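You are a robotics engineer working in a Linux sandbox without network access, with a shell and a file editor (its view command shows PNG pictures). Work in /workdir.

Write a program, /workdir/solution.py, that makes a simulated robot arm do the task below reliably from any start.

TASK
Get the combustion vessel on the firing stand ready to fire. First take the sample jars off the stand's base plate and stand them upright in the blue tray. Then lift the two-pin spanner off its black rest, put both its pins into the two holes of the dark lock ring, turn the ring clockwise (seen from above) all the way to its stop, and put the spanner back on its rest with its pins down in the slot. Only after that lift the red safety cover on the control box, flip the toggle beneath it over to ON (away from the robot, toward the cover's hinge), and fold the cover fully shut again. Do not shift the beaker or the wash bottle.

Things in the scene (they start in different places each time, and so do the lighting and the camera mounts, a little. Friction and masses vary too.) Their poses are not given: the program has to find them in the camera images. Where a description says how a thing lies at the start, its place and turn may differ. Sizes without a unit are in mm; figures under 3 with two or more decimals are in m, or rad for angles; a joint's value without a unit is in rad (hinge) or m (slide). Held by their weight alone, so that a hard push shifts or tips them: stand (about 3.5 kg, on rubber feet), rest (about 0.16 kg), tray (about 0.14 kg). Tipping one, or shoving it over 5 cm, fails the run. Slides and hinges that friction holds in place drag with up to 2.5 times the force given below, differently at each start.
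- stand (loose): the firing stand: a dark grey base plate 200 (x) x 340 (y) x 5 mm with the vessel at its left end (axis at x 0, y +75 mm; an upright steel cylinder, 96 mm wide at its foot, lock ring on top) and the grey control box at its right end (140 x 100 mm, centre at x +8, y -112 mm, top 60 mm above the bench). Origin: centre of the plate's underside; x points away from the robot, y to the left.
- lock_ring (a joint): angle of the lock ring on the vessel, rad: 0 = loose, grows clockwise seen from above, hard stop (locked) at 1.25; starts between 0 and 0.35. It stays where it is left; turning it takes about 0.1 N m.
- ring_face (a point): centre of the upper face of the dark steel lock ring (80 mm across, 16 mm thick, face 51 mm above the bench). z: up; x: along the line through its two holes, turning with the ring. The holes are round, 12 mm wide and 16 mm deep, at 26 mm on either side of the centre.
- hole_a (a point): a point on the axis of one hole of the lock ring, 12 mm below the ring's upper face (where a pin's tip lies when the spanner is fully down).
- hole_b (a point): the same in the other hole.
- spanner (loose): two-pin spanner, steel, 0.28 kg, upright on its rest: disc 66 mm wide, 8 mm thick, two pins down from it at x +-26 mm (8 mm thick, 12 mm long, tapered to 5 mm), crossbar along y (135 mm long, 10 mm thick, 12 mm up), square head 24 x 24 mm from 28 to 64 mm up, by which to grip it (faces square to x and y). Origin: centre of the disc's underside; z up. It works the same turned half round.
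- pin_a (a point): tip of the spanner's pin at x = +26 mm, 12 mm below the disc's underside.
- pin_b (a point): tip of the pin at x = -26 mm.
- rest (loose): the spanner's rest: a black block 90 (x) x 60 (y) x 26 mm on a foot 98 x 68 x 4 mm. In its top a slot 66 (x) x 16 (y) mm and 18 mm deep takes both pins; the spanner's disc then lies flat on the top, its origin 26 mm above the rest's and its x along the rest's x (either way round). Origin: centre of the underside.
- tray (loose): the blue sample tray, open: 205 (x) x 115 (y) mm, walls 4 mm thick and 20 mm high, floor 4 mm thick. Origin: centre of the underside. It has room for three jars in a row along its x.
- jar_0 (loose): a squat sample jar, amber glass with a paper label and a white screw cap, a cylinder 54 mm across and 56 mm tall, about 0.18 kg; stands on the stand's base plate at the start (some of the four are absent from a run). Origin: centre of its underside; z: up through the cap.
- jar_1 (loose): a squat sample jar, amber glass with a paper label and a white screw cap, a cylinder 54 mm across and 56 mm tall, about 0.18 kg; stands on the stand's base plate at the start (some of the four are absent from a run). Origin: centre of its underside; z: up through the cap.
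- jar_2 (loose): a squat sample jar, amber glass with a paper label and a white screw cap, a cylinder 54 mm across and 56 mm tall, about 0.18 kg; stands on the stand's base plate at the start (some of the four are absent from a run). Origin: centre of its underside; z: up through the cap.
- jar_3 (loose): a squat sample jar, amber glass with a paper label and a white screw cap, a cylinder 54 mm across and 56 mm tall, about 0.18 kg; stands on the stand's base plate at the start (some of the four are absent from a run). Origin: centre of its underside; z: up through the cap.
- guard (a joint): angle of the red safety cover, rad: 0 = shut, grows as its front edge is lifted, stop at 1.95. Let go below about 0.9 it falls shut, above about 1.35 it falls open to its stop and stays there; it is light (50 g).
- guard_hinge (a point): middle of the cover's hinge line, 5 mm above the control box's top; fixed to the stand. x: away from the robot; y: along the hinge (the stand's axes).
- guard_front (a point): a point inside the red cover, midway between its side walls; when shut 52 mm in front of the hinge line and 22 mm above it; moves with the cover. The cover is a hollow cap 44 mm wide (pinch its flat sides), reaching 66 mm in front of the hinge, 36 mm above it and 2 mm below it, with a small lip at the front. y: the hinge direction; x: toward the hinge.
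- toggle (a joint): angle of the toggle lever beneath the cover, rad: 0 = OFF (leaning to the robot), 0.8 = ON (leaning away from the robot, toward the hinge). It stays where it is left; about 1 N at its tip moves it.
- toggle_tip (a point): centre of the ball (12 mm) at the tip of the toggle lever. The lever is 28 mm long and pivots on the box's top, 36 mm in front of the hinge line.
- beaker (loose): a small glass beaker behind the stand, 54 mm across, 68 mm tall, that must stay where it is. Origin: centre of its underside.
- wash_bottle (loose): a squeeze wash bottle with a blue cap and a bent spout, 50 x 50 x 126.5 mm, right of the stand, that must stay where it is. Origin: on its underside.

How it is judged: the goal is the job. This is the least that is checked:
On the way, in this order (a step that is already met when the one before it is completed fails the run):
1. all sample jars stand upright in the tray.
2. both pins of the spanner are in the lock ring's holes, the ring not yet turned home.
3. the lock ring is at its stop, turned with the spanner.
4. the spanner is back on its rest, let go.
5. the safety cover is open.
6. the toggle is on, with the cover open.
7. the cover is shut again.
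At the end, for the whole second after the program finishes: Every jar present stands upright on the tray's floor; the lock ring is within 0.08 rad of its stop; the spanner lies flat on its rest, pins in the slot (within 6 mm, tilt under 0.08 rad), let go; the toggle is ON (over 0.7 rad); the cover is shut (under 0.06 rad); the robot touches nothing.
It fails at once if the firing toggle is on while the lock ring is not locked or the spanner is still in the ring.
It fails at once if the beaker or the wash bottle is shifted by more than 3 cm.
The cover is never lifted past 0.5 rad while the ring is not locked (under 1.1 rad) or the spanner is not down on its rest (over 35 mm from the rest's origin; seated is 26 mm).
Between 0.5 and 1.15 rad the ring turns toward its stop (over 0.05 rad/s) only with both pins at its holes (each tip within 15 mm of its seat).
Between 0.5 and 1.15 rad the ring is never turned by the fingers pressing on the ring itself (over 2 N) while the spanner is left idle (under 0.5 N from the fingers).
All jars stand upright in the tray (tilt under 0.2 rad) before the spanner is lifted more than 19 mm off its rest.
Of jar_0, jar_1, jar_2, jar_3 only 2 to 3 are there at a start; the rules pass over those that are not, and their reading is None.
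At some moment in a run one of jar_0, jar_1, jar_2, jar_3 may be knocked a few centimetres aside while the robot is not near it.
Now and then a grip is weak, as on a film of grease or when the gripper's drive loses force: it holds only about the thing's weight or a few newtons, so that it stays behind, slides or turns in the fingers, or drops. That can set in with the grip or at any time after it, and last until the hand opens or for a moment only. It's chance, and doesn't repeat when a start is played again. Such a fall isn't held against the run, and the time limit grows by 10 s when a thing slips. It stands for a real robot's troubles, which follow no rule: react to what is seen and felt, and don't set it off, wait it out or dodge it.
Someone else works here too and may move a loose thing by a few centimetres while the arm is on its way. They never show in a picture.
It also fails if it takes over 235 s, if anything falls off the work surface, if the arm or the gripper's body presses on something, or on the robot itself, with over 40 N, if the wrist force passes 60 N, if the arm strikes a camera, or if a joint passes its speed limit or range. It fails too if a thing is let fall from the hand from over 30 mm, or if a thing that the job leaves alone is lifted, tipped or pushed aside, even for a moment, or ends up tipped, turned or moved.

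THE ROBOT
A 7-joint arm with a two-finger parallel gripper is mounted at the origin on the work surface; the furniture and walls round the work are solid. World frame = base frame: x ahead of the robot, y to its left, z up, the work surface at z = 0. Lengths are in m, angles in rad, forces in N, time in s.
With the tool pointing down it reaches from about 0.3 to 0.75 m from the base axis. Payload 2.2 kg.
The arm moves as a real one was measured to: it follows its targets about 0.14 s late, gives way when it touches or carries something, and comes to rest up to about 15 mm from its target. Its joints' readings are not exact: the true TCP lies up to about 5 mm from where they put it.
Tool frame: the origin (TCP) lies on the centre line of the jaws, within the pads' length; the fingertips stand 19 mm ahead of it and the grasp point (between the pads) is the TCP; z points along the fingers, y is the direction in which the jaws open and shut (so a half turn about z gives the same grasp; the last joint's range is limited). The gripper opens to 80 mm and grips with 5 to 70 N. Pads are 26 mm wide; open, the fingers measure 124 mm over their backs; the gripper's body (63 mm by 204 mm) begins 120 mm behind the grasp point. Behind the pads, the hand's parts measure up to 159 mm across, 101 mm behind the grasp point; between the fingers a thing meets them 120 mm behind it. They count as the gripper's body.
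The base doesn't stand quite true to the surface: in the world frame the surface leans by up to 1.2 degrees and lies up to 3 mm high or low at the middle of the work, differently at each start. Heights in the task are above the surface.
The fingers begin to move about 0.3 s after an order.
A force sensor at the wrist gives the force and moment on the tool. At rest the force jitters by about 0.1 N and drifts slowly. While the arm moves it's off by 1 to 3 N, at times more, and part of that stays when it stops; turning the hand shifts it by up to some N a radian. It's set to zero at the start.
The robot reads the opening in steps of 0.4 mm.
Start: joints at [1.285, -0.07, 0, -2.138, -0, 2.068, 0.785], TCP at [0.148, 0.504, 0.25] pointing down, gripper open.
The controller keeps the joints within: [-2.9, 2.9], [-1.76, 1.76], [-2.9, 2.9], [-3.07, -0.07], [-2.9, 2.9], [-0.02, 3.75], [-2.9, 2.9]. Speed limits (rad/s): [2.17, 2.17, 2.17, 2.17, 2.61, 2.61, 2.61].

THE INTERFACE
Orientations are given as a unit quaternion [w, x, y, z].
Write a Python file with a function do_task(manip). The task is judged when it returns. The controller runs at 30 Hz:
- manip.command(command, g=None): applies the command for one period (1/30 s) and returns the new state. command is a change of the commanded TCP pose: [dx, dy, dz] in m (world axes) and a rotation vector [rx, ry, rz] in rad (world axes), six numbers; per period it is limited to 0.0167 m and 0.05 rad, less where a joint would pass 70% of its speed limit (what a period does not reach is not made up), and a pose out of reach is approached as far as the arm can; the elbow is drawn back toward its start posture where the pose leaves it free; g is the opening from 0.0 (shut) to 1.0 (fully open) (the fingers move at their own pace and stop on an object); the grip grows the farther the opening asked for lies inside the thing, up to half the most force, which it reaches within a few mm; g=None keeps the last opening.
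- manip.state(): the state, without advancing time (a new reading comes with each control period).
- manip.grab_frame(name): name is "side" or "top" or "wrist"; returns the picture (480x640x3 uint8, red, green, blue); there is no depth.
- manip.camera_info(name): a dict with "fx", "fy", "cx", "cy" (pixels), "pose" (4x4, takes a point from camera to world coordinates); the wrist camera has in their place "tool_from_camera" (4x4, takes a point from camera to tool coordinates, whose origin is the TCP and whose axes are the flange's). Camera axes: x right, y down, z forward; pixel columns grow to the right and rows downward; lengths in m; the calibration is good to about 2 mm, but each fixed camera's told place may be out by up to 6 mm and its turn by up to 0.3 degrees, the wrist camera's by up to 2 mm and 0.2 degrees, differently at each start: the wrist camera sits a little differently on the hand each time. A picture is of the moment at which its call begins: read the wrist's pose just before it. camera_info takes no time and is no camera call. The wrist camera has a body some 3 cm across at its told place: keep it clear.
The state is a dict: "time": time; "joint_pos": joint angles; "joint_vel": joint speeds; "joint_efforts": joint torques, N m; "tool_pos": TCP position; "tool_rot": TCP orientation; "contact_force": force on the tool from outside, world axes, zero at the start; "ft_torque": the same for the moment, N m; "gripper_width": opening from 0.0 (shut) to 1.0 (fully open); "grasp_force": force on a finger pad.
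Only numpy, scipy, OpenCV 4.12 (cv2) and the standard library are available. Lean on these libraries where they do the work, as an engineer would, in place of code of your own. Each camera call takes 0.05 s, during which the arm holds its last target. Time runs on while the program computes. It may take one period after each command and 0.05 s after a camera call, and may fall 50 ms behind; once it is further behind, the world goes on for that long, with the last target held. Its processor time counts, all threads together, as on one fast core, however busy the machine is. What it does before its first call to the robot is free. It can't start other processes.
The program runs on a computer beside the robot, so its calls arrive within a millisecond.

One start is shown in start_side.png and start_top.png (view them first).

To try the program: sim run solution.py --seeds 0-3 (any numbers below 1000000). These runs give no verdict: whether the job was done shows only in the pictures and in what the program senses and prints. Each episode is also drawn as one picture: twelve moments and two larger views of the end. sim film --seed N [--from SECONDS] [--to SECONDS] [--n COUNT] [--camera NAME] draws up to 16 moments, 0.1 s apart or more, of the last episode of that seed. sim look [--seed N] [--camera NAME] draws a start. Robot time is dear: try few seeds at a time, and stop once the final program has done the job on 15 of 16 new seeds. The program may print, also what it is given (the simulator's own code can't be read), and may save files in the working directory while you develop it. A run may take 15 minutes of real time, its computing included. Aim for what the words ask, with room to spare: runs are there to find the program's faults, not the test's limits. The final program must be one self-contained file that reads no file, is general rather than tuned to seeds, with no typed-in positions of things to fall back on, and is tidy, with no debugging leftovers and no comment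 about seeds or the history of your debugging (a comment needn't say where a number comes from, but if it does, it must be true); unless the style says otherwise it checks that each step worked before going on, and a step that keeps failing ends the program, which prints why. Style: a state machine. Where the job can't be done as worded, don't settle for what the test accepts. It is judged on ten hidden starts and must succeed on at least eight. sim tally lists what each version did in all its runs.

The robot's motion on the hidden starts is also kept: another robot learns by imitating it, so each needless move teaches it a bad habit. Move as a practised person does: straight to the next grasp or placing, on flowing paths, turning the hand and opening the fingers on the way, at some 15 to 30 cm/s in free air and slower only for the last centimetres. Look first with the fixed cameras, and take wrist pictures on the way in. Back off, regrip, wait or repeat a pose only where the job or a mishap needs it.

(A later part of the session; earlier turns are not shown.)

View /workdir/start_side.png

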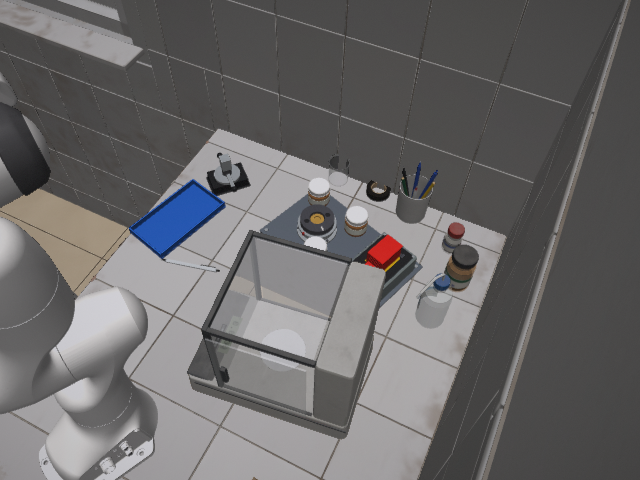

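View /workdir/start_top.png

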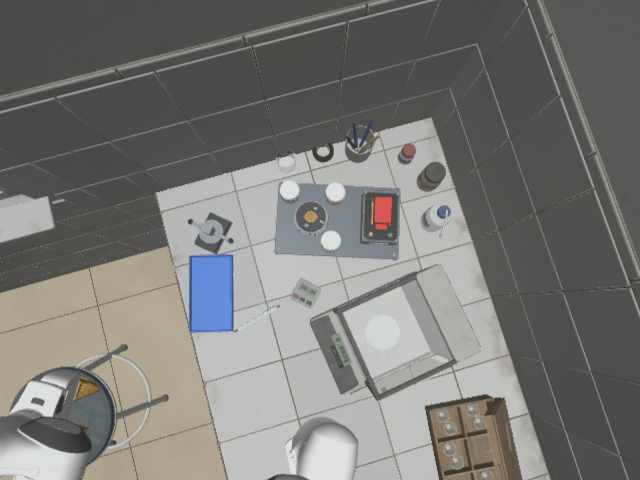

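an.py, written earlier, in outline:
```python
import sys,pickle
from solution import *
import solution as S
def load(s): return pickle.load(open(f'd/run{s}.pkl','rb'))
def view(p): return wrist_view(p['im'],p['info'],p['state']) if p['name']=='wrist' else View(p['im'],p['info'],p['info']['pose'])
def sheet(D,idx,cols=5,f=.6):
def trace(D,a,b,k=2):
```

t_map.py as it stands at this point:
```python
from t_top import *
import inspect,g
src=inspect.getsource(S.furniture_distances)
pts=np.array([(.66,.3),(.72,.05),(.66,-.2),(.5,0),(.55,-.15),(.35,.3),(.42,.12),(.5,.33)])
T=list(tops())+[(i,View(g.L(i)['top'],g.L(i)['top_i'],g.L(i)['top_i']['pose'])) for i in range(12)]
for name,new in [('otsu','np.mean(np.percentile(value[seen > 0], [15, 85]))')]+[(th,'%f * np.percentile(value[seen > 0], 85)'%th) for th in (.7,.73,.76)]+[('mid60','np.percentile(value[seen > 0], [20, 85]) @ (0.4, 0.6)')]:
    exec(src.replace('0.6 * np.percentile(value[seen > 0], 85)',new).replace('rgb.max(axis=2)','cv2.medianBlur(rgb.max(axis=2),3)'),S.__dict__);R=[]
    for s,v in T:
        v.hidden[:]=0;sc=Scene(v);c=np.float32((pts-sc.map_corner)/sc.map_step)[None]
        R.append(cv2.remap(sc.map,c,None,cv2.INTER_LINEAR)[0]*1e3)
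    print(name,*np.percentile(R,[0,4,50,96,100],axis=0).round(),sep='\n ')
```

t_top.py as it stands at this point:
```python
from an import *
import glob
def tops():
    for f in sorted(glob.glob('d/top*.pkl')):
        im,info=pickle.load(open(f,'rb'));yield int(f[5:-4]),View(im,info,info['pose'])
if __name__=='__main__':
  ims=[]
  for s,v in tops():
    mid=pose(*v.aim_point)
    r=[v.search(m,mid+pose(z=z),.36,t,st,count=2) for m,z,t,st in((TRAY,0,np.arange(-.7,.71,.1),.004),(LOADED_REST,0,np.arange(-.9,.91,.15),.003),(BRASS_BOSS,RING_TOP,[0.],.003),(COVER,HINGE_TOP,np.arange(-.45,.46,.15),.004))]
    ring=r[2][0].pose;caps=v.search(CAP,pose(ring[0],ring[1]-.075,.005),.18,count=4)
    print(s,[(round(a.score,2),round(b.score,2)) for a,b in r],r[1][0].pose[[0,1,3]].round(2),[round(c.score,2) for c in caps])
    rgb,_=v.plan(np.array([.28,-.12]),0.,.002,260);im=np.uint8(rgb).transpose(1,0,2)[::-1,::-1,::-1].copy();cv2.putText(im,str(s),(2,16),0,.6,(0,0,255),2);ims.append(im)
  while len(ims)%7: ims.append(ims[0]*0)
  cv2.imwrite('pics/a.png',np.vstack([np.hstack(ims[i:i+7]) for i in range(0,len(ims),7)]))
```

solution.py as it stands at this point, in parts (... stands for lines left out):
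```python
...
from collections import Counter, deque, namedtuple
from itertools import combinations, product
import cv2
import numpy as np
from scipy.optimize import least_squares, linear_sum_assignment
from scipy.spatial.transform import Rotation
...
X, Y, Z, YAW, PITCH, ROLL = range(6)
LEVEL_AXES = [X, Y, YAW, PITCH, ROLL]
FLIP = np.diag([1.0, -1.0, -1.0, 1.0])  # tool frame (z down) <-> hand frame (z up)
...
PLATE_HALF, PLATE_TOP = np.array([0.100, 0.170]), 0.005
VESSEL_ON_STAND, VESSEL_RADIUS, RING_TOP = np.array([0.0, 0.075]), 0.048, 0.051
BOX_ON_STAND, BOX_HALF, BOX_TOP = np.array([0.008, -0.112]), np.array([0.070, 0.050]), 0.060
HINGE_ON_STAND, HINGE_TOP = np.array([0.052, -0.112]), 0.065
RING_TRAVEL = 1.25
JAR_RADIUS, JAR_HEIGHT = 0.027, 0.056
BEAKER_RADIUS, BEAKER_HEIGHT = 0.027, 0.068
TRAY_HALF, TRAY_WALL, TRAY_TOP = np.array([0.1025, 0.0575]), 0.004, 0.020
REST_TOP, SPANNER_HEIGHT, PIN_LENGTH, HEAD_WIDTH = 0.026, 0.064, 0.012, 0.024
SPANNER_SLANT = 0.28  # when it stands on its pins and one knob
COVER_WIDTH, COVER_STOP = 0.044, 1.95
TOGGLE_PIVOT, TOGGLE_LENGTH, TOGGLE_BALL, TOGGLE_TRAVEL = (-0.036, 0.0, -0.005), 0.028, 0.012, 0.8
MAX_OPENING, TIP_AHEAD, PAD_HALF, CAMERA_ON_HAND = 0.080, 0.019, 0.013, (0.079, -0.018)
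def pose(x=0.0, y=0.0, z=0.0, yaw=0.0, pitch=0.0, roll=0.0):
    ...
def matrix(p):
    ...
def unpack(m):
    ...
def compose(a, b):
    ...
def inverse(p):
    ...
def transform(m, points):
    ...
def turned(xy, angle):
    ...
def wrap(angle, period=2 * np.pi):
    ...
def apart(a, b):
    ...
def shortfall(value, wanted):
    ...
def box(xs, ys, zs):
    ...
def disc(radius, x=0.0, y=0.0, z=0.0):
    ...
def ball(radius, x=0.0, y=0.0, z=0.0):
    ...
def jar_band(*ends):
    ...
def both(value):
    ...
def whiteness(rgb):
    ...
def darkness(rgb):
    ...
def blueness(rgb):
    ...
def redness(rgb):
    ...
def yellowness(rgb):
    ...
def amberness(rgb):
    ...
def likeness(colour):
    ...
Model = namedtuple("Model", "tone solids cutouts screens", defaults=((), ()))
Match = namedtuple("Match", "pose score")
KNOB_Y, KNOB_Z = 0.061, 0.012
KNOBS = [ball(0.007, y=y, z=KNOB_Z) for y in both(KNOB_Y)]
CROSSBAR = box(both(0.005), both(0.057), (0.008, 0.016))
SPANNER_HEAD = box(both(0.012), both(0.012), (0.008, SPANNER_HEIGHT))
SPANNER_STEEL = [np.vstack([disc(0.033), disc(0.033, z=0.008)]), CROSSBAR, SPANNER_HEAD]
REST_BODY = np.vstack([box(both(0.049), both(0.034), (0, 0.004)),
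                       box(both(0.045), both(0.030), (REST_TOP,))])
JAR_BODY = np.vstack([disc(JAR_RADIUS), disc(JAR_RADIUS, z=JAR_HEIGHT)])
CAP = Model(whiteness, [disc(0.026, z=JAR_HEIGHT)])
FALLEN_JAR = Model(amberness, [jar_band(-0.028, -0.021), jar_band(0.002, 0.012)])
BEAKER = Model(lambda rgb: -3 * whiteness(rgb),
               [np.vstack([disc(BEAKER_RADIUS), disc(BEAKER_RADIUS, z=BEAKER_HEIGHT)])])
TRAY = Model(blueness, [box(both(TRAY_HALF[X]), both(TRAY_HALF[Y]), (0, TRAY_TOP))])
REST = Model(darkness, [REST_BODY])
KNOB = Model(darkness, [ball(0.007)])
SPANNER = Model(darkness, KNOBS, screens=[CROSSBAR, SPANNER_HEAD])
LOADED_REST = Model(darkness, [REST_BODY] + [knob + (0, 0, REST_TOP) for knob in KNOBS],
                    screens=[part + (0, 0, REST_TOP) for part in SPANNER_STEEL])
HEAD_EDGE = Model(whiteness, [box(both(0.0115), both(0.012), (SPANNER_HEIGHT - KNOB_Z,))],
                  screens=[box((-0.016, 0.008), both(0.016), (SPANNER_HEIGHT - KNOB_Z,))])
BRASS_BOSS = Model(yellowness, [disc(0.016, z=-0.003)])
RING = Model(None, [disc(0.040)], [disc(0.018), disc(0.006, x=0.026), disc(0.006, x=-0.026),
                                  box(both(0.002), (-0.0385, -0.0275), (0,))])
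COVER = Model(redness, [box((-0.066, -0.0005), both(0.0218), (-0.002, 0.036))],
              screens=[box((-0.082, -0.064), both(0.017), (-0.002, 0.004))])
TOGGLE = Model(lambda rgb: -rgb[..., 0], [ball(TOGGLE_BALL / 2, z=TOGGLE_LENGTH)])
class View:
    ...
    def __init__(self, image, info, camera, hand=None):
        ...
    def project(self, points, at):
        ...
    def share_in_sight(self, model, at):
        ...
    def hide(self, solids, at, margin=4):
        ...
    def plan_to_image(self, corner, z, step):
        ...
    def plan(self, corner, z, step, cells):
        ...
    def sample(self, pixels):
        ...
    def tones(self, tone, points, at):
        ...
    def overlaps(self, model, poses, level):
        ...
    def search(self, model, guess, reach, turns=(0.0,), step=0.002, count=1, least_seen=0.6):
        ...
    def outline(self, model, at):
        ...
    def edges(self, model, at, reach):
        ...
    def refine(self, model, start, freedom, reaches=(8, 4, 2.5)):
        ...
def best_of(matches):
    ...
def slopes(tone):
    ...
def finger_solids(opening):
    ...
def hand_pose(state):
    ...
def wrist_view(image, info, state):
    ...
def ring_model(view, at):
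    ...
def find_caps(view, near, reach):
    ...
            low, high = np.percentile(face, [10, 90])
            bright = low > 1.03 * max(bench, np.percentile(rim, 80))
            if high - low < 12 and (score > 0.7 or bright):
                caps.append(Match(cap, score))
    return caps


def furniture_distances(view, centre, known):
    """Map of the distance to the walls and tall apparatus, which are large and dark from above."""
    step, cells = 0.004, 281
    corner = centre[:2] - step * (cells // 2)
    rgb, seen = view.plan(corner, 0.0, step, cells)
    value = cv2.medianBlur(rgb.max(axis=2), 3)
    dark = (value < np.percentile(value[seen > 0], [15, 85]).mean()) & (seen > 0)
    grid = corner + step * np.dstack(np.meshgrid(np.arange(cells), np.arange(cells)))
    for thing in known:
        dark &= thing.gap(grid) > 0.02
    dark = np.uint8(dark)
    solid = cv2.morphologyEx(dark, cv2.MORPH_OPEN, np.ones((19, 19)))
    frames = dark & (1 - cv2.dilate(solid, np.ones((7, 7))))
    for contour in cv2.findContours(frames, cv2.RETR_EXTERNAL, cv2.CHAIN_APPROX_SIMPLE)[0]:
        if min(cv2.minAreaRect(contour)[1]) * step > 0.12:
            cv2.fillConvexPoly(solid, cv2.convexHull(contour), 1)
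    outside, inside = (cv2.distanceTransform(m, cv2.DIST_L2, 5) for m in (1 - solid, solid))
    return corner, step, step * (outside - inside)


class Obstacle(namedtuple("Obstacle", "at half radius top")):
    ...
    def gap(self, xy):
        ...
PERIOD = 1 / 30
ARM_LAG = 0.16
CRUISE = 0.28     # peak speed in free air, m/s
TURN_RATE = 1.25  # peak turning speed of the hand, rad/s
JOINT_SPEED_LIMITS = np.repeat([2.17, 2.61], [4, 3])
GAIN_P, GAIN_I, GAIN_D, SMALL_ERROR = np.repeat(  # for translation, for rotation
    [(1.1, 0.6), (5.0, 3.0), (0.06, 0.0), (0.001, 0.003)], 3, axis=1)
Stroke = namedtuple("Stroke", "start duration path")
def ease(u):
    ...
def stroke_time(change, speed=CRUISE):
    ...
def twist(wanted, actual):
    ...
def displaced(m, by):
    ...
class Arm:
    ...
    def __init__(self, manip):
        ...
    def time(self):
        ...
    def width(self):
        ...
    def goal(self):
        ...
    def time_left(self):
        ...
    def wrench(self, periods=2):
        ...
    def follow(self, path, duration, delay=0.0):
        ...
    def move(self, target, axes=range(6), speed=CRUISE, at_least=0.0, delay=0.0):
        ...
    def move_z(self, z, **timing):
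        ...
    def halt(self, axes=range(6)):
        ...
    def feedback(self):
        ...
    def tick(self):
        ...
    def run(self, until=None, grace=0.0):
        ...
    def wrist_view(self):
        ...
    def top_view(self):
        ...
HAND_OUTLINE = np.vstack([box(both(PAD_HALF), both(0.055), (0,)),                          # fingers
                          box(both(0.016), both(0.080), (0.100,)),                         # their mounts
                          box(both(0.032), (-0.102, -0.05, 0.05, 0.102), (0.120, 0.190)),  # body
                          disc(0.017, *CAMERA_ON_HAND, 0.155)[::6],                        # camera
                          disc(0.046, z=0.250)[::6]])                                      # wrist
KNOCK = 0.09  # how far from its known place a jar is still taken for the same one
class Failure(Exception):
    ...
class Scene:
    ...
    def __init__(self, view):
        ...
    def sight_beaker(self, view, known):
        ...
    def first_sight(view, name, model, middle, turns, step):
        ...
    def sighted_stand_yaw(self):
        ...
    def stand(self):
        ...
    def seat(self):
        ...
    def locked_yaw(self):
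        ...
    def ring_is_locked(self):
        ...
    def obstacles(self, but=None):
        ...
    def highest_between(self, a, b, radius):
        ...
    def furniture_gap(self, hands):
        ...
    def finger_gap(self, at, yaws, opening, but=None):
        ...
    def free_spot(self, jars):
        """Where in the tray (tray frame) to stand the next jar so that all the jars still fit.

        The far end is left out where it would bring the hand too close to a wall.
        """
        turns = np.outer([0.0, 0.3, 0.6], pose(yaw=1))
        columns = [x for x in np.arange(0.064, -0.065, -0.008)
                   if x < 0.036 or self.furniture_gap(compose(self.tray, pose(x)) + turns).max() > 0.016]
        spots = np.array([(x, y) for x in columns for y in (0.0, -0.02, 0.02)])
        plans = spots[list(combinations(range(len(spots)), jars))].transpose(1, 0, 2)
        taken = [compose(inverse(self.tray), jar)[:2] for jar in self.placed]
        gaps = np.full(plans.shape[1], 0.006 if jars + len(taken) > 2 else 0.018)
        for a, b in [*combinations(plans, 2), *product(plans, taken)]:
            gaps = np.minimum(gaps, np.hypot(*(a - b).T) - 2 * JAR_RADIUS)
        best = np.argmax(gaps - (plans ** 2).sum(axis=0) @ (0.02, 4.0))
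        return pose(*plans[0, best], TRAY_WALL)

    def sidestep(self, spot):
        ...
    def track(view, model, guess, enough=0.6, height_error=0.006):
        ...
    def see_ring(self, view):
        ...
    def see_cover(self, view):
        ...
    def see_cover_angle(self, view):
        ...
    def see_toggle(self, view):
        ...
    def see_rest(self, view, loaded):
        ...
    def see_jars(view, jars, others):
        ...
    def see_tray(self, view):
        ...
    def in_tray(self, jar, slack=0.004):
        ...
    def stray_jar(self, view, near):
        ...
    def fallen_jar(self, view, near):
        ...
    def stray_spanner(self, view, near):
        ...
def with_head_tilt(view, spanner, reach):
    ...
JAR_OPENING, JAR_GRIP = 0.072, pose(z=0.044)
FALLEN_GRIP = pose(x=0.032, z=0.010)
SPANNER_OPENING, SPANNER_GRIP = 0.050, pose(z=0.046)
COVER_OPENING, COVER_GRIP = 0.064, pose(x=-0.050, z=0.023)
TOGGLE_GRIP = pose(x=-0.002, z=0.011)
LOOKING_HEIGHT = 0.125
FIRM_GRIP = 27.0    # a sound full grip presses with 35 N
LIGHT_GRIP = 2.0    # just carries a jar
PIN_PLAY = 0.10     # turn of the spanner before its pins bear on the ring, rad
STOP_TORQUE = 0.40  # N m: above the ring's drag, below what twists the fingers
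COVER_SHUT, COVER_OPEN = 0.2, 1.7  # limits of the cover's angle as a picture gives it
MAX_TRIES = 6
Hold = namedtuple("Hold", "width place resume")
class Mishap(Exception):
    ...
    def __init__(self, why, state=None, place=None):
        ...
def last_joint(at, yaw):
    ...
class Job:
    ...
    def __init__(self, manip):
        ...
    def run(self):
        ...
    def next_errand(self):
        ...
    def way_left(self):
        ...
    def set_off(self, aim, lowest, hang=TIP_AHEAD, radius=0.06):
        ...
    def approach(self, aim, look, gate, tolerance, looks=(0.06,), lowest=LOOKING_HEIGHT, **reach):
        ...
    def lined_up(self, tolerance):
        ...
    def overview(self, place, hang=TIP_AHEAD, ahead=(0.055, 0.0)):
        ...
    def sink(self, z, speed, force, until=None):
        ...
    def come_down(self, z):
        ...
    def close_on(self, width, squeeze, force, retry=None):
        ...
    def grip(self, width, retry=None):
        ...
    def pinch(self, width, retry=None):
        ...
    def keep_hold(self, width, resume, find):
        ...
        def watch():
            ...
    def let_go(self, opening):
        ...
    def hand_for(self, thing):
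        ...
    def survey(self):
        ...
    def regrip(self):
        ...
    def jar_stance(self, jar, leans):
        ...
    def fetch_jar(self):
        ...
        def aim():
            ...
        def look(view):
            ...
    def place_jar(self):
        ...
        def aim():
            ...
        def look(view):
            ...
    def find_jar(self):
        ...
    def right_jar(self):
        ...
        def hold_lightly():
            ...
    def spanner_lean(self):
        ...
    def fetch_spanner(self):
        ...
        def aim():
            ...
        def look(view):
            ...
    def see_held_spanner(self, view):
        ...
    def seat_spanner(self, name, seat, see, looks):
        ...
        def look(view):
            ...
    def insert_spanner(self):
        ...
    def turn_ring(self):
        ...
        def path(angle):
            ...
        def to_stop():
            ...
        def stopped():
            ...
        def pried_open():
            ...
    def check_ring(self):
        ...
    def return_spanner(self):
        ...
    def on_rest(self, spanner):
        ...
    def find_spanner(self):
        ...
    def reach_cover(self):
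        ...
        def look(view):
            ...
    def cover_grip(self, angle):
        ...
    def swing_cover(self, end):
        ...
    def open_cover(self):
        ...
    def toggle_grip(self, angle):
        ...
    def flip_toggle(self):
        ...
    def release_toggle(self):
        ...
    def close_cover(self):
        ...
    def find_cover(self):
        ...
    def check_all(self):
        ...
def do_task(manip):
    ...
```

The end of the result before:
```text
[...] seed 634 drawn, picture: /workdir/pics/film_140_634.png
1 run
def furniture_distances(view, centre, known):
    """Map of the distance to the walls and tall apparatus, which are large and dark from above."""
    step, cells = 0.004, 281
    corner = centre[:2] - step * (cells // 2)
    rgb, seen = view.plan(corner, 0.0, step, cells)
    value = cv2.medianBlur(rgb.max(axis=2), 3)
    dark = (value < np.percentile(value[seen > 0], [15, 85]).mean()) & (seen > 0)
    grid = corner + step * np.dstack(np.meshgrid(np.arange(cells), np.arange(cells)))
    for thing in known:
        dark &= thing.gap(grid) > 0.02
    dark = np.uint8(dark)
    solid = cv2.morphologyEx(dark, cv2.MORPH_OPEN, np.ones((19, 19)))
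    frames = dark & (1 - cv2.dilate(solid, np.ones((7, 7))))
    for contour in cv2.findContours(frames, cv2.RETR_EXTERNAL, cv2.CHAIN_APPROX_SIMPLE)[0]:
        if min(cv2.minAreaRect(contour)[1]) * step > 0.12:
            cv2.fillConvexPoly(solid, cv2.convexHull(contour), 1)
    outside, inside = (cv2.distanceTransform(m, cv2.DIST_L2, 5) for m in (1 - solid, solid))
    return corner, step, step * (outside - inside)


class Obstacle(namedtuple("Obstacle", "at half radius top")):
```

```bash
cd /workdir && cat > t_st.py <<'E'
from an import *
d=pickle.load(open('d/stance.pk','rb')); sc=Scene.__new__(Scene); vars(sc).update(d['sc'])
print(d['ref'],d['goal'],d['jar'],d['leans'],sc.tray)
at=d['jar']+JAR_GRIP; yaws=np.arange(-1.5,1.9,.2)
hands=np.array([pose(*at[:3],y,d['leans'][0]) for y in yaws]); print((sc.furniture_gap(np.linspace(d['ref'],hands,5))*1e3).round())
D=load(634); v=view(D['pics'][0]); rgb,_=v.plan(sc.map_corner,0,.004,281); im=np.uint8(rgb)[:,:,::-1].copy(); im[sc.map<=0,2]=200
im=cv2.resize(im,None,fx=3,fy=3)
for h in np.linspace(d['ref'],hands[7],5):
    for p in transform(matrix(h),HAND_OUTLINE): cv2.circle(im,tuple(np.int32((p[:2]-sc.map_corner)/.004*3)),2,(0,255,0),-1)
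cv2.imwrite('pics/a.png',np.hstack([im.transpose(1,0,2)[::-1,::-1],cv2.resize(D['pics'][0]['im'][:,:,::-1],(1124,843))]))
E
python3 t_st.py
```

View /workdir/pics/a.png

View /workdir/pics/part_3_636.png

```text
[ 0.6339  0.0534  0.0463 -0.2     0.      0.    ] [ 0.6339  0.0534  0.0463 -0.2     0.      0.    ] [ 0.5501  0.3667 -0.0041  0.1036  0.      0.    ] [np.float64(0.0016479133198910034)] [ 0.5602  0.3476 -0.0081  0.1036  0.      0.    ]
[[ 66.  66.  66.  66.  66.  66.  66.  66.  66.  66.  66.  66.  66.  66.  66.  66.  66.]
 [ 50.  53.  56.  59.  62.  66.  67.  65.  62.  60.  58.  56.  54.  53.  51.  49.  49.]
 [ 39.  42.  45.  49.  54.  60.  68.  64.  59.  55.  52.  49.  48.  47.  48.  49.  51.]
 [ 40.  39.  38.  40.  32.  29.  28.  30.  32.  29.  28.  29.  33.  40.  51.  49.  42.]
 [ 11.  10. -13. -30. -44. -52. -43. -44. -52. -44. -22.  -7. -11. -24. -34. -42. -45.]]
```

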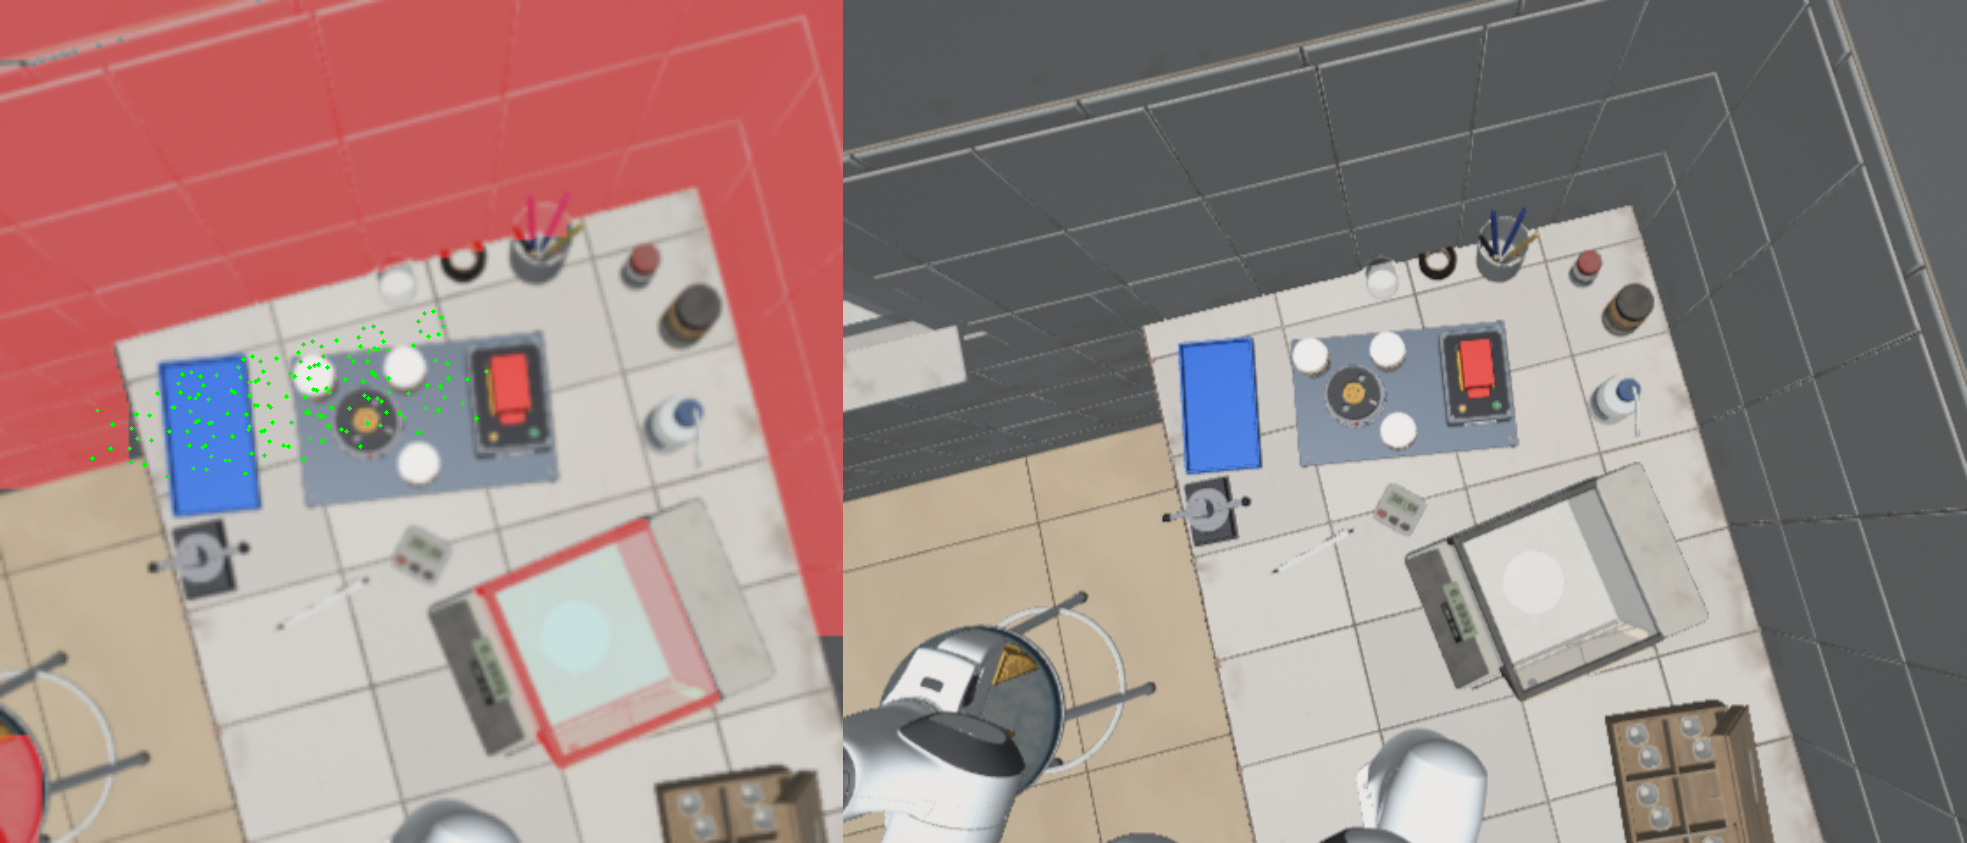

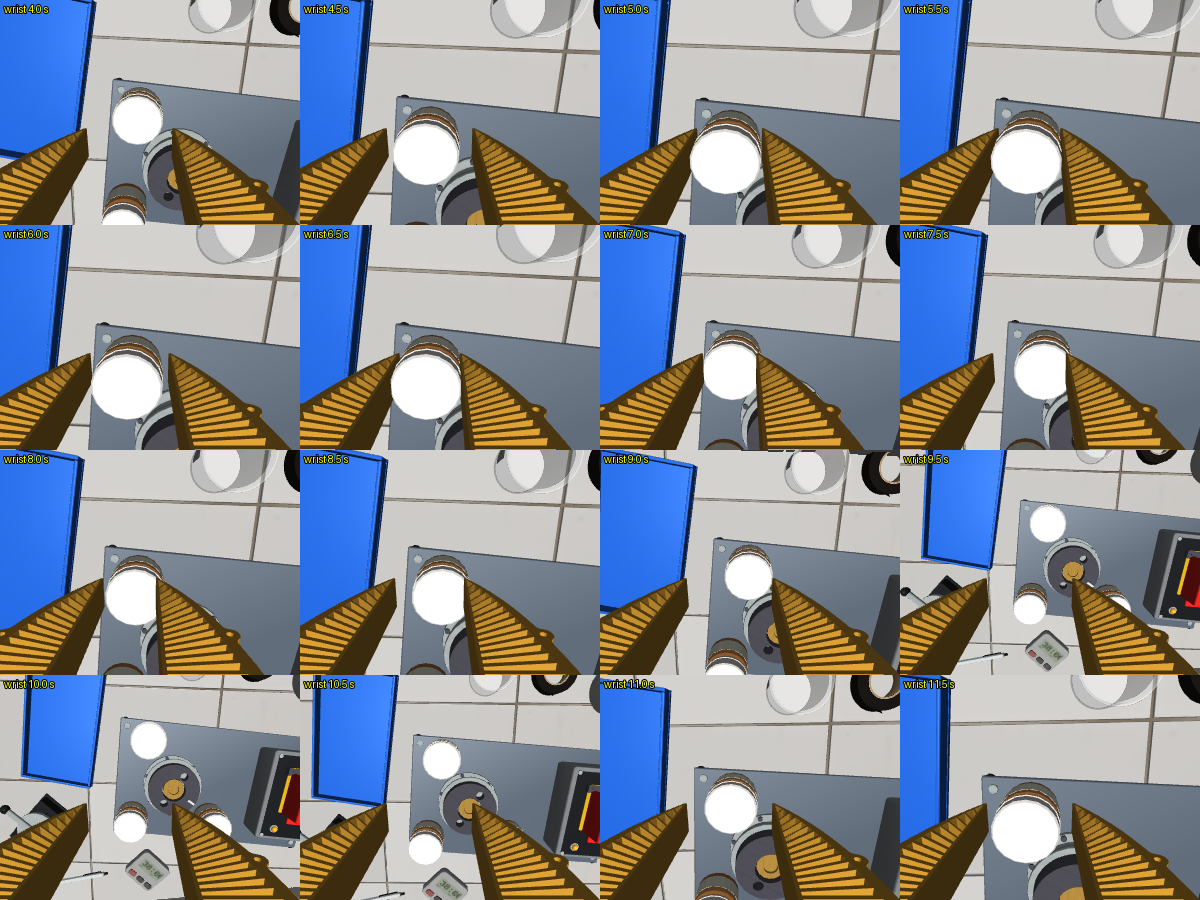

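```bash
cd /workdir && grep -l "def furniture_distances" p?.py; python3 - <<'E'
s=open('p1.py').read()
old='''    frames = dark & (1 - cv2.dilate(solid, np.ones((7, 7))))
'''
new=old+'''    solid &= behind_long_edges(solid)  # beside the bench, the part of a wall below it shows too
'''
assert old in s
s=s.replace(old,new)
s=s.replace('''def furniture_distances(''','''def behind_long_edges(mask):
    """The cells that lie beyond, or just before, a long straight edge as seen from the map's middle."""
    middle = len(mask) // 2
    cols, rows = np.meshgrid(*[np.arange(len(mask))] * 2)
    lines = cv2.HoughLines(mask - cv2.erode(mask, None), 2, 0.01, 80)
    behind = np.full(mask.shape, lines is None)
    for rho, theta in [] if lines is None else lines[:, 0]:
        side = cols * np.cos(theta) + rows * np.sin(theta) - rho
        behind |= side * np.sign(side[middle, middle]) < 4
    return behind


def furniture_distances(''')
open('p1.py','w').write(s)
E
cat p1.py p2.py p3.py p4.py > solution.py; cat t_plan.py; cat > t_map.py <<'E'
from an import *
import glob,time
V=[(634,view(load(634)['pics'][0])),(501,view(load(501)['pics'][0])),(600,view(load(600)['pics'][0])),(613,view(load(613)['pics'][0]))]
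for f in sorted(glob.glob('d/top*.pkl')):
    d=pickle.load(open(f,'rb')); im,info=(d['im'],d['info']) if isinstance(d,dict) else d[:2]
    V.append((f[5:8],View(im,info,info['pose'])))
ims=[];ob=S.behind_long_edges
def tb(m):
    global old,dt,n
    old=m.copy();t=time.time();r=ob(m);dt=time.time()-t;n=len(cv2.HoughLines(m - cv2.erode(m, None), 2, 0.01, 80));return r
S.behind_long_edges=tb
for s,v in V:
    sc=Scene(v); v.hidden[:]=0; rgb,_=v.plan(sc.map_corner,0,.004,281); im=np.uint8(rgb)[:,:,::-1].copy(); im[sc.map<=0,2]=200; im[(sc.map>0)&(old>0),1]=220
    im=im.transpose(1,0,2)[::-1,::-1][:210].copy(); cv2.putText(im,f'{s} {n} {dt*1e3:.0f}ms',(2,14),0,.5,(255,255,255)); ims.append(im)
while len(ims)%7: ims.append(ims[0]*0)
cv2.imwrite('pics/a.png',np.vstack([np.hstack(ims[i:i+7]) for i in range(0,len(ims),7)]))
E
python3 t_map.py
```

View /workdir/pics/a.png

```text
p1.py
from t_top import *
import time,types
for s,v in tops():
    sc=Scene(v)
    j=Job.__new__(Job);j.scene=sc;h=pose(.148,.504,.25,1.285);j.arm=types.SimpleNamespace(goal=h,reference=h)
    o='';tm=0
    while sc.waiting:
        jar=min(sc.waiting,key=lambda q:apart(q,sc.tray));t0=time.time();a=j.jar_stance(jar,(0,-.15,-.3,-.45));tm=max(tm,time.time()-t0);j.arm.goal=j.arm.reference=a
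        o+=' | pick %.2f %s f%.0f w%.0f'%(a[YAW],'LEAN%.2f'%a[PITCH] if a[PITCH] else '',1e3*sc.finger_gap(a,[a[YAW]],.072,jar)[0],1e3*sc.furniture_gap(a))
        sc.waiting=[q for q in sc.waiting if q is not jar]
        l=sc.free_spot(len(sc.waiting)+1);sp=compose(sc.tray,l);a=j.jar_stance(sp,[a[PITCH]]);j.arm.goal=j.arm.reference=a
        o+=' put(%.0f,%.0f) %.2f w%.0f%s'%(l[0]*1e3,l[1]*1e3,a[YAW],1e3*sc.furniture_gap(a),'*'*int(sc.sidestep(sp).any()));sc.placed.append(sp)
    print(s,'%.3f'%tm,'lean %.2f'%j.spanner_lean(),o)
```

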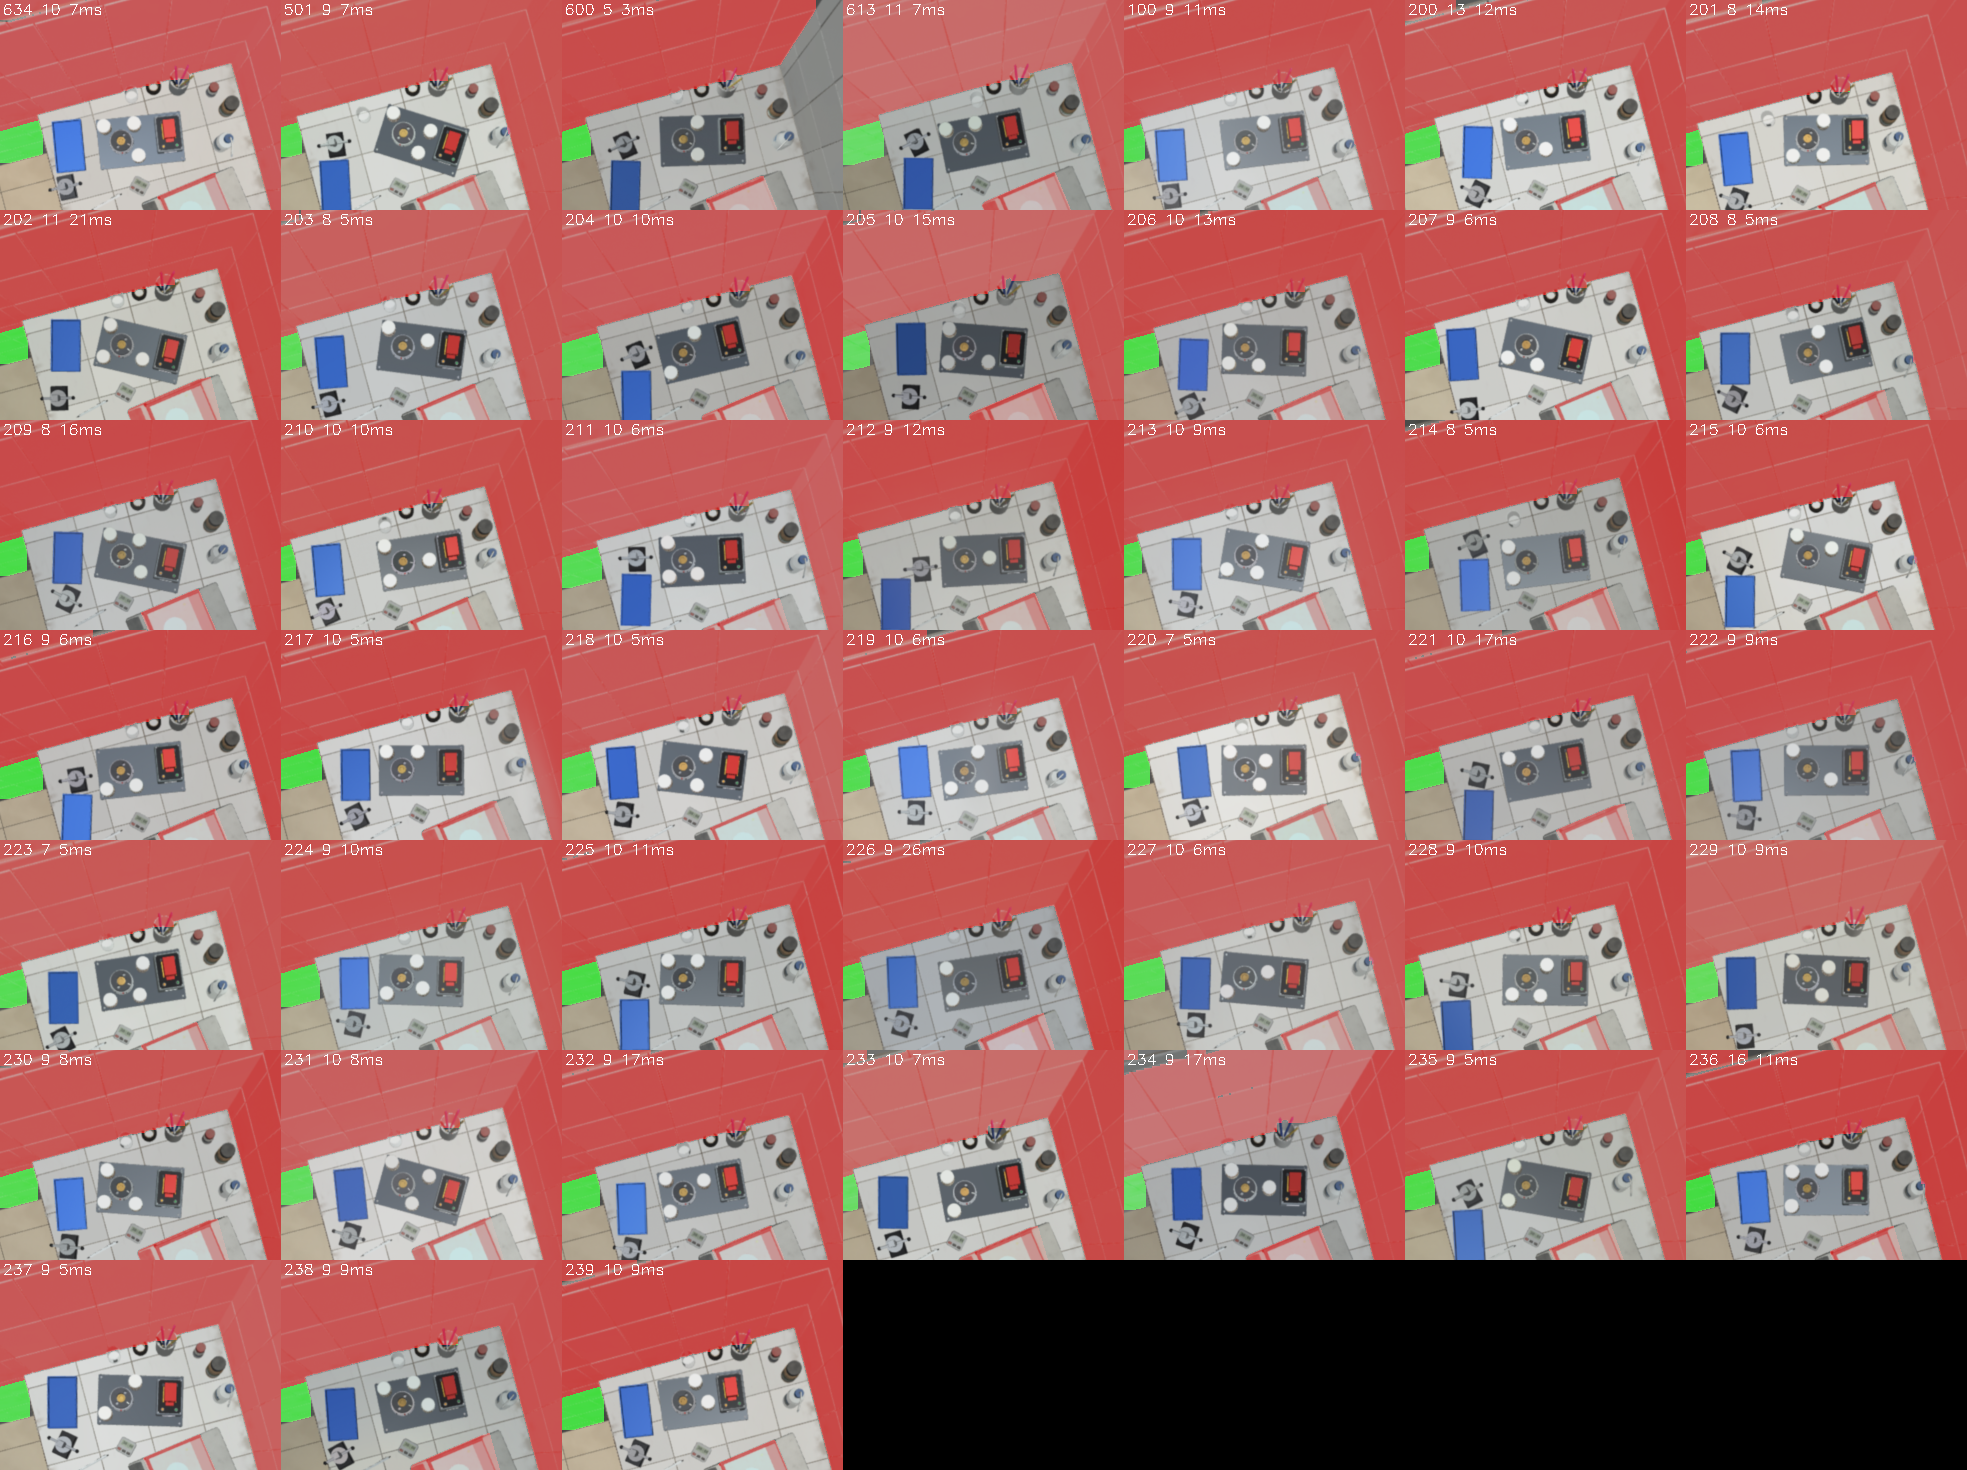

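```bash
cd /workdir && cat > t_plan2.py <<'E'
from t_top import *
import types,copy
bad=0;N=0;rooms=[];yw=[]
for s,v in tops():
    s0=Scene(v)
    for k in range(9):
        sc=copy.deepcopy(s0)
        if k<8: sc.tray=sc.tray+pose(.04*np.cos(k*np.pi/4),.04*np.sin(k*np.pi/4))
        j=Job.__new__(Job);j.scene=sc;h=pose(.148,.504,.25,1.285);j.arm=types.SimpleNamespace(goal=h,reference=h);N+=1
        try:
            while sc.waiting:
                jar=min(sc.waiting,key=lambda q:apart(q,sc.tray));a=j.jar_stance(jar,(0,-.15,-.3,-.45));j.arm.goal=j.arm.reference=a
                sc.waiting=[q for q in sc.waiting if q is not jar]
                l=sc.free_spot(len(sc.waiting)+1);sp=compose(sc.tray,l);a=j.jar_stance(sp,[a[PITCH]]);j.arm.goal=j.arm.reference=a
                rooms.append(sc.furniture_gap(a));yw.append(abs(a[YAW]-sc.tray[YAW]));sc.placed.append(sp)
        except Failure as e: bad+=1;print(s,k,e)
print(bad,N,np.percentile(rooms,[0,1,5,50]),np.percentile(yw,[50,90,99,100]))
E
python3 t_plan2.py
```

```text
202 0 the hand cannot get at a jar's place without striking the furniture
207 1 the hand cannot get at a jar's place without striking the furniture
208 0 the hand cannot get at a jar's place without striking the furniture
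208 1 the hand cannot get at a jar's place without striking the furniture
218 0 the hand cannot get at a jar's place without striking the furniture
218 1 the hand cannot get at a jar's place without striking the furniture
219 0 the hand cannot get at a jar's place without striking the furniture
219 1 the hand cannot get at a jar's place without striking the furniture
222 0 the hand cannot get at a jar's place without striking the furniture
222 1 the hand cannot get at a jar's place without striking the furniture
224 0 the hand cannot get at a jar's place without striking the furniture
226 0 the hand cannot get at a jar's place without striking the furniture
226 1 the hand cannot get at a jar's place without striking the furniture
229 0 the hand cannot get at a jar's place without striking the furniture
229 1 the hand cannot get at a jar's place without striking the furniture
237 0 the hand cannot get at a jar's place without striking the furniture
16 369 [0.0043 0.0133 0.0172 0.1001] [0.0223 0.1063 0.2891 0.3593]
```

```bash
cd /workdir && python3 - <<'E'
s=open('p3.py').read()
a=s.index("        columns = [x for x"); b=s.index("        plans = spots[")
s=s[:a]+'''        spots = np.array(list(product(np.arange(0.064, -0.065, -0.008), (0.0, -0.02, 0.02))))
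        room = self.furniture_gap(np.array([compose(self.tray, pose(*spot)) + turns for spot in spots]))
        spots = spots[(spots[:, X] < 0.018) | (room.max(axis=1) > np.where(spots[:, X] < 0.036, 0.008, 0.016))]
'''+s[b:]
s=s.replace('''        spots = spots[(spots[:, X] < 0.018) | (room.max(axis=1) > np.where(spots[:, X] < 0.036, 0.008, 0.016))]
''','''        wanted = np.select([spots[:, X] > 0.036, spots[:, X] > 0.018], [0.016, 0.008], -np.inf)
        spots = spots[room.max(axis=1) > wanted]
''')
open('p3.py','w').write(s)
E
cat p1.py p2.py p3.py p4.py > solution.py; python3 t_plan2.py; python3 t_plan.py | head -45 | cut -c1-190
```

```text
0 369 [0.0089 0.0149 0.0165 0.0944] [0.0231 0.1198 0.3308 0.3531]
100 0.007 lean 0.00  | pick -0.05  f13 w113 put(40,0) 0.05 w47 | pick -0.50  f11 w64 put(-32,0) 0.05 w117
200 0.007 lean 0.00  | pick 0.30  f12 w25 put(40,0) 0.00 w54 | pick 0.65  f12 w148 put(-32,0) 0.00 w123
201 0.008 lean 0.00  | pick -0.15  f13 w132 put(64,0) 0.10 w24 | pick 0.15  f12 w113 put(0,0) 0.10 w88 | pick -0.15  f13 w40 put(-64,0) 0.10 w152
202 0.013 lean 0.02  | pick -0.45  f11 w126 put(40,-20) 0.00 w23 | pick 0.05  f13 w37 put(-8,20) -0.10 w64 | pick 0.90  f13 w80 put(-64,0) 0.00 w118
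203 0.009 lean 0.00  | pick 0.15  f14 w30 put(40,0) 0.10 w50 | pick 1.05  f13 w107 put(-32,0) 0.10 w120
204 0.014 lean 0.00  | pick 0.05  f13 w131 put(40,0) 0.05 w182 | pick 0.00  f13 w52 put(-32,0) 0.00 w162
205 0.011 lean 0.00  | pick -0.25  f12 w124 put(48,-20) 0.00 w17 | pick 0.30  f13 w31 put(0,20) -0.10 w58 | pick -1.05  f11 w48 put(-64,0) 0.00 w120
206 0.008 lean 0.00  | pick -0.20  f12 w148 put(64,0) -0.05 w41 | pick 0.10  f10 w14 put(0,0) 0.00 w99 | pick 0.10  f13 w115 put(-64,0) 0.00 w161
207 0.009 lean 0.04  | pick -0.40  f13 w131 put(40,0) 0.05 w24 | pick 0.05  f20 w103 put(-32,0) 0.05 w94
208 0.009 lean 0.00  | pick 0.00  f15 w40 put(32,0) 0.00 w21 | pick 0.35  f13 w116 put(-40,0) 0.00 w91
209 0.007 lean 0.00  | pick 0.00  f15 w38 put(64,-20) -0.05 w17 | pick -0.35  f13 w90 put(0,0) -0.05 w72 | pick 0.80  f13 w80 put(-64,0) 0.00 w130
210 0.007 lean 0.00  | pick 0.30  f13 w43 put(48,0) 0.10 w23 | pick 0.00  f13 w103 put(-8,-20) 0.05 w83 | pick -1.15  f11 w85 put(-64,0) 0.05 w134
211 0.008 lean 0.00  | pick -0.10  f12 w141 put(64,0) -0.05 w125 | pick 0.20 LEAN-0.15 f12 w26 put(0,0) 0.00 w173 | pick 0.35  f12 w144 put(-64,0) 0.00 w168
212 0.008 lean 0.00  | pick 0.25  f12 w52 put(40,0) 0.00 w189 | pick -1.20  f12 w83 put(-32,0) 0.00 w224
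213 0.009 lean 0.00  | pick -0.30  f12 w121 put(64,0) 0.00 w21 | pick 0.10  f11 w93 put(0,0) 0.00 w83 | pick -0.45  f12 w82 put(-64,0) 0.00 w144
214 0.007 lean 0.00  | pick -0.15  f13 w86 put(40,0) 0.00 w144 | pick 0.40  f13 w72 put(-32,0) 0.05 w183
215 0.007 lean 0.00  | pick 0.00  f14 w40 put(40,0) 0.00 w183 | pick 1.15  f13 w100 put(-32,0) 0.00 w214
216 0.008 lean 0.00  | pick -0.05  f13 w144 put(40,0) -0.05 w187 | pick 0.30  f12 w149 put(-32,0) 0.00 w221
217 0.009 lean 0.00  | pick 0.20  f13 w29 put(40,0) 0.05 w40 | pick -0.20  f13 w76 put(-32,0) 0.00 w111
218 0.008 lean 0.00  | pick -0.20  f12 w149 put(32,-20) 0.05 w24 | pick 0.05  f16 w102 put(-16,20) -0.05 w68 | pick -0.95  f11 w62 put(-64,-20) 0.20 w114
219 0.009 lean 0.00  | pick -0.15  f12 w123 put(32,-20) 0.05 w24 | pick -0.05  f13 w51 put(-16,20) -0.05 w66 | pick 0.20  f11 w111 put(-64,-20) 0.20 w112
220 0.006 lean 0.00  | pick 0.25  f12 w32 put(48,0) 0.10 w18 | pick 0.20  f13 w108 put(-8,-20) 0.10 w75 | pick -0.75  f11 w92 put(-64,0) 0.10 w127
221 0.008 lean 0.00  | pick 0.45  f12 w35 put(40,0) 0.00 w185 | pick 0.00  f13 w50 put(-32,0) 0.00 w210
222 0.006 lean 0.00  | pick 0.15  f13 w15 put(32,0) 0.05 w19 | pick 1.15  f13 w83 put(-40,0) 0.05 w90
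223 0.009 lean 0.00  | pick 0.00  f14 w133 put(64,0) 0.00 w33 | pick 0.30  f12 w130 put(0,0) 0.05 w93 | pick -1.05  f13 w35 put(-64,0) 0.00 w157
224 0.007 lean 0.00  | pick -0.25  f12 w143 put(40,-20) 0.00 w21 | pick -0.25  f12 w58 put(-8,20) -0.10 w61 | pick 0.85  f12 w136 put(-64,0) 0.00 w117
225 0.008 lean 0.00  | pick -0.35  f13 w142 put(64,0) 0.00 w159 | pick 0.15  f11 w16 put(0,0) 0.05 w219 | pick -0.20  f12 w58 put(-64,0) 0.00 w218
226 0.008 lean 0.00  | pick 0.40  f13 w49 put(32,0) 0.05 w23 | pick -0.10  f11 w105 put(-40,0) 0.05 w93
227 0.009 lean 0.00  | pick -0.30  f12 w153 put(40,0) -0.05 w39 | pick 1.10  f12 w102 put(-32,0) 0.00 w106
228 0.007 lean 0.00  | pick -0.20  f12 w113 put(64,0) 0.05 w163 | pick 0.10  f13 w89 put(0,0) 0.10 w226 | pick -0.75  f11 w74 put(-64,0) 0.05 w227
229 0.008 lean 0.00  | pick 0.30  f13 w21 put(40,-20) 0.00 w16 | pick 0.10  f11 w107 put(-8,20) -0.10 w54 | pick -0.90  f12 w68 put(-64,0) 0.00 w113
230 0.007 lean 0.00  | pick -0.30  f12 w130 put(64,0) 0.05 w52 | pick 0.25  f12 w30 put(0,0) 0.10 w114 | pick 0.15  f12 w109 put(-64,0) 0.10 w177
231 0.009 lean 0.06  | pick 0.10  f21 w25 put(64,0) 0.10 w25 | pick 0.10  f20 w100 put(0,0) 0.10 w88 | pick 0.95  f12 w103 put(-64,0) 0.10 w151
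232 0.008 lean 0.00  | pick 0.00  f13 w131 put(64,0) 0.00 w51 | pick 0.50  f13 w36 put(0,0) 0.05 w113 | pick -0.85  f13 w70 put(-64,0) 0.00 w177
233 0.009 lean 0.00  | pick 0.35  f13 w49 put(40,0) 0.00 w48 | pick 0.00  f14 w102 put(-32,0) 0.00 w118
234 0.009 lean 0.00  | pick -0.15  f12 w122 put(56,0) 0.00 w17 | pick 0.10  f11 w33 put(0,-20) 0.05 w73 | pick 1.15  f12 w112 put(-64,0) 0.05 w131
235 0.013 lean 0.00  | pick -0.25  f12 w145 put(40,0) 0.05 w189 | pick 0.05  f13 w19 put(-32,0) 0.05 w215
236 0.009 lean 0.00  | pick -0.10  f12 w141 put(48,0) 0.05 w21 | pick 0.20  f11 w16 put(-8,-20) 0.10 w78 | pick -0.10  f13 w49 put(-64,0) 0.05 w131
237 0.007 lean 0.00  | pick -0.25  f11 w126 put(40,0) 0.00 w21 | pick -0.25  f11 w72 put(-32,0) 0.00 w89
238 0.009 lean 0.00  | pick 0.40  f13 w43 put(64,0) 0.10 w31 | pick 0.00  f13 w58 put(0,0) 0.05 w96 | pick -0.90  f12 w80 put(-64,0) 0.05 w159
239 0.012 lean 0.00  | pick 0.05  f11 w27 put(40,0) 0.10 w28 | pick -1.05  f11 w103 put(-32,0) 0.10 w98
```

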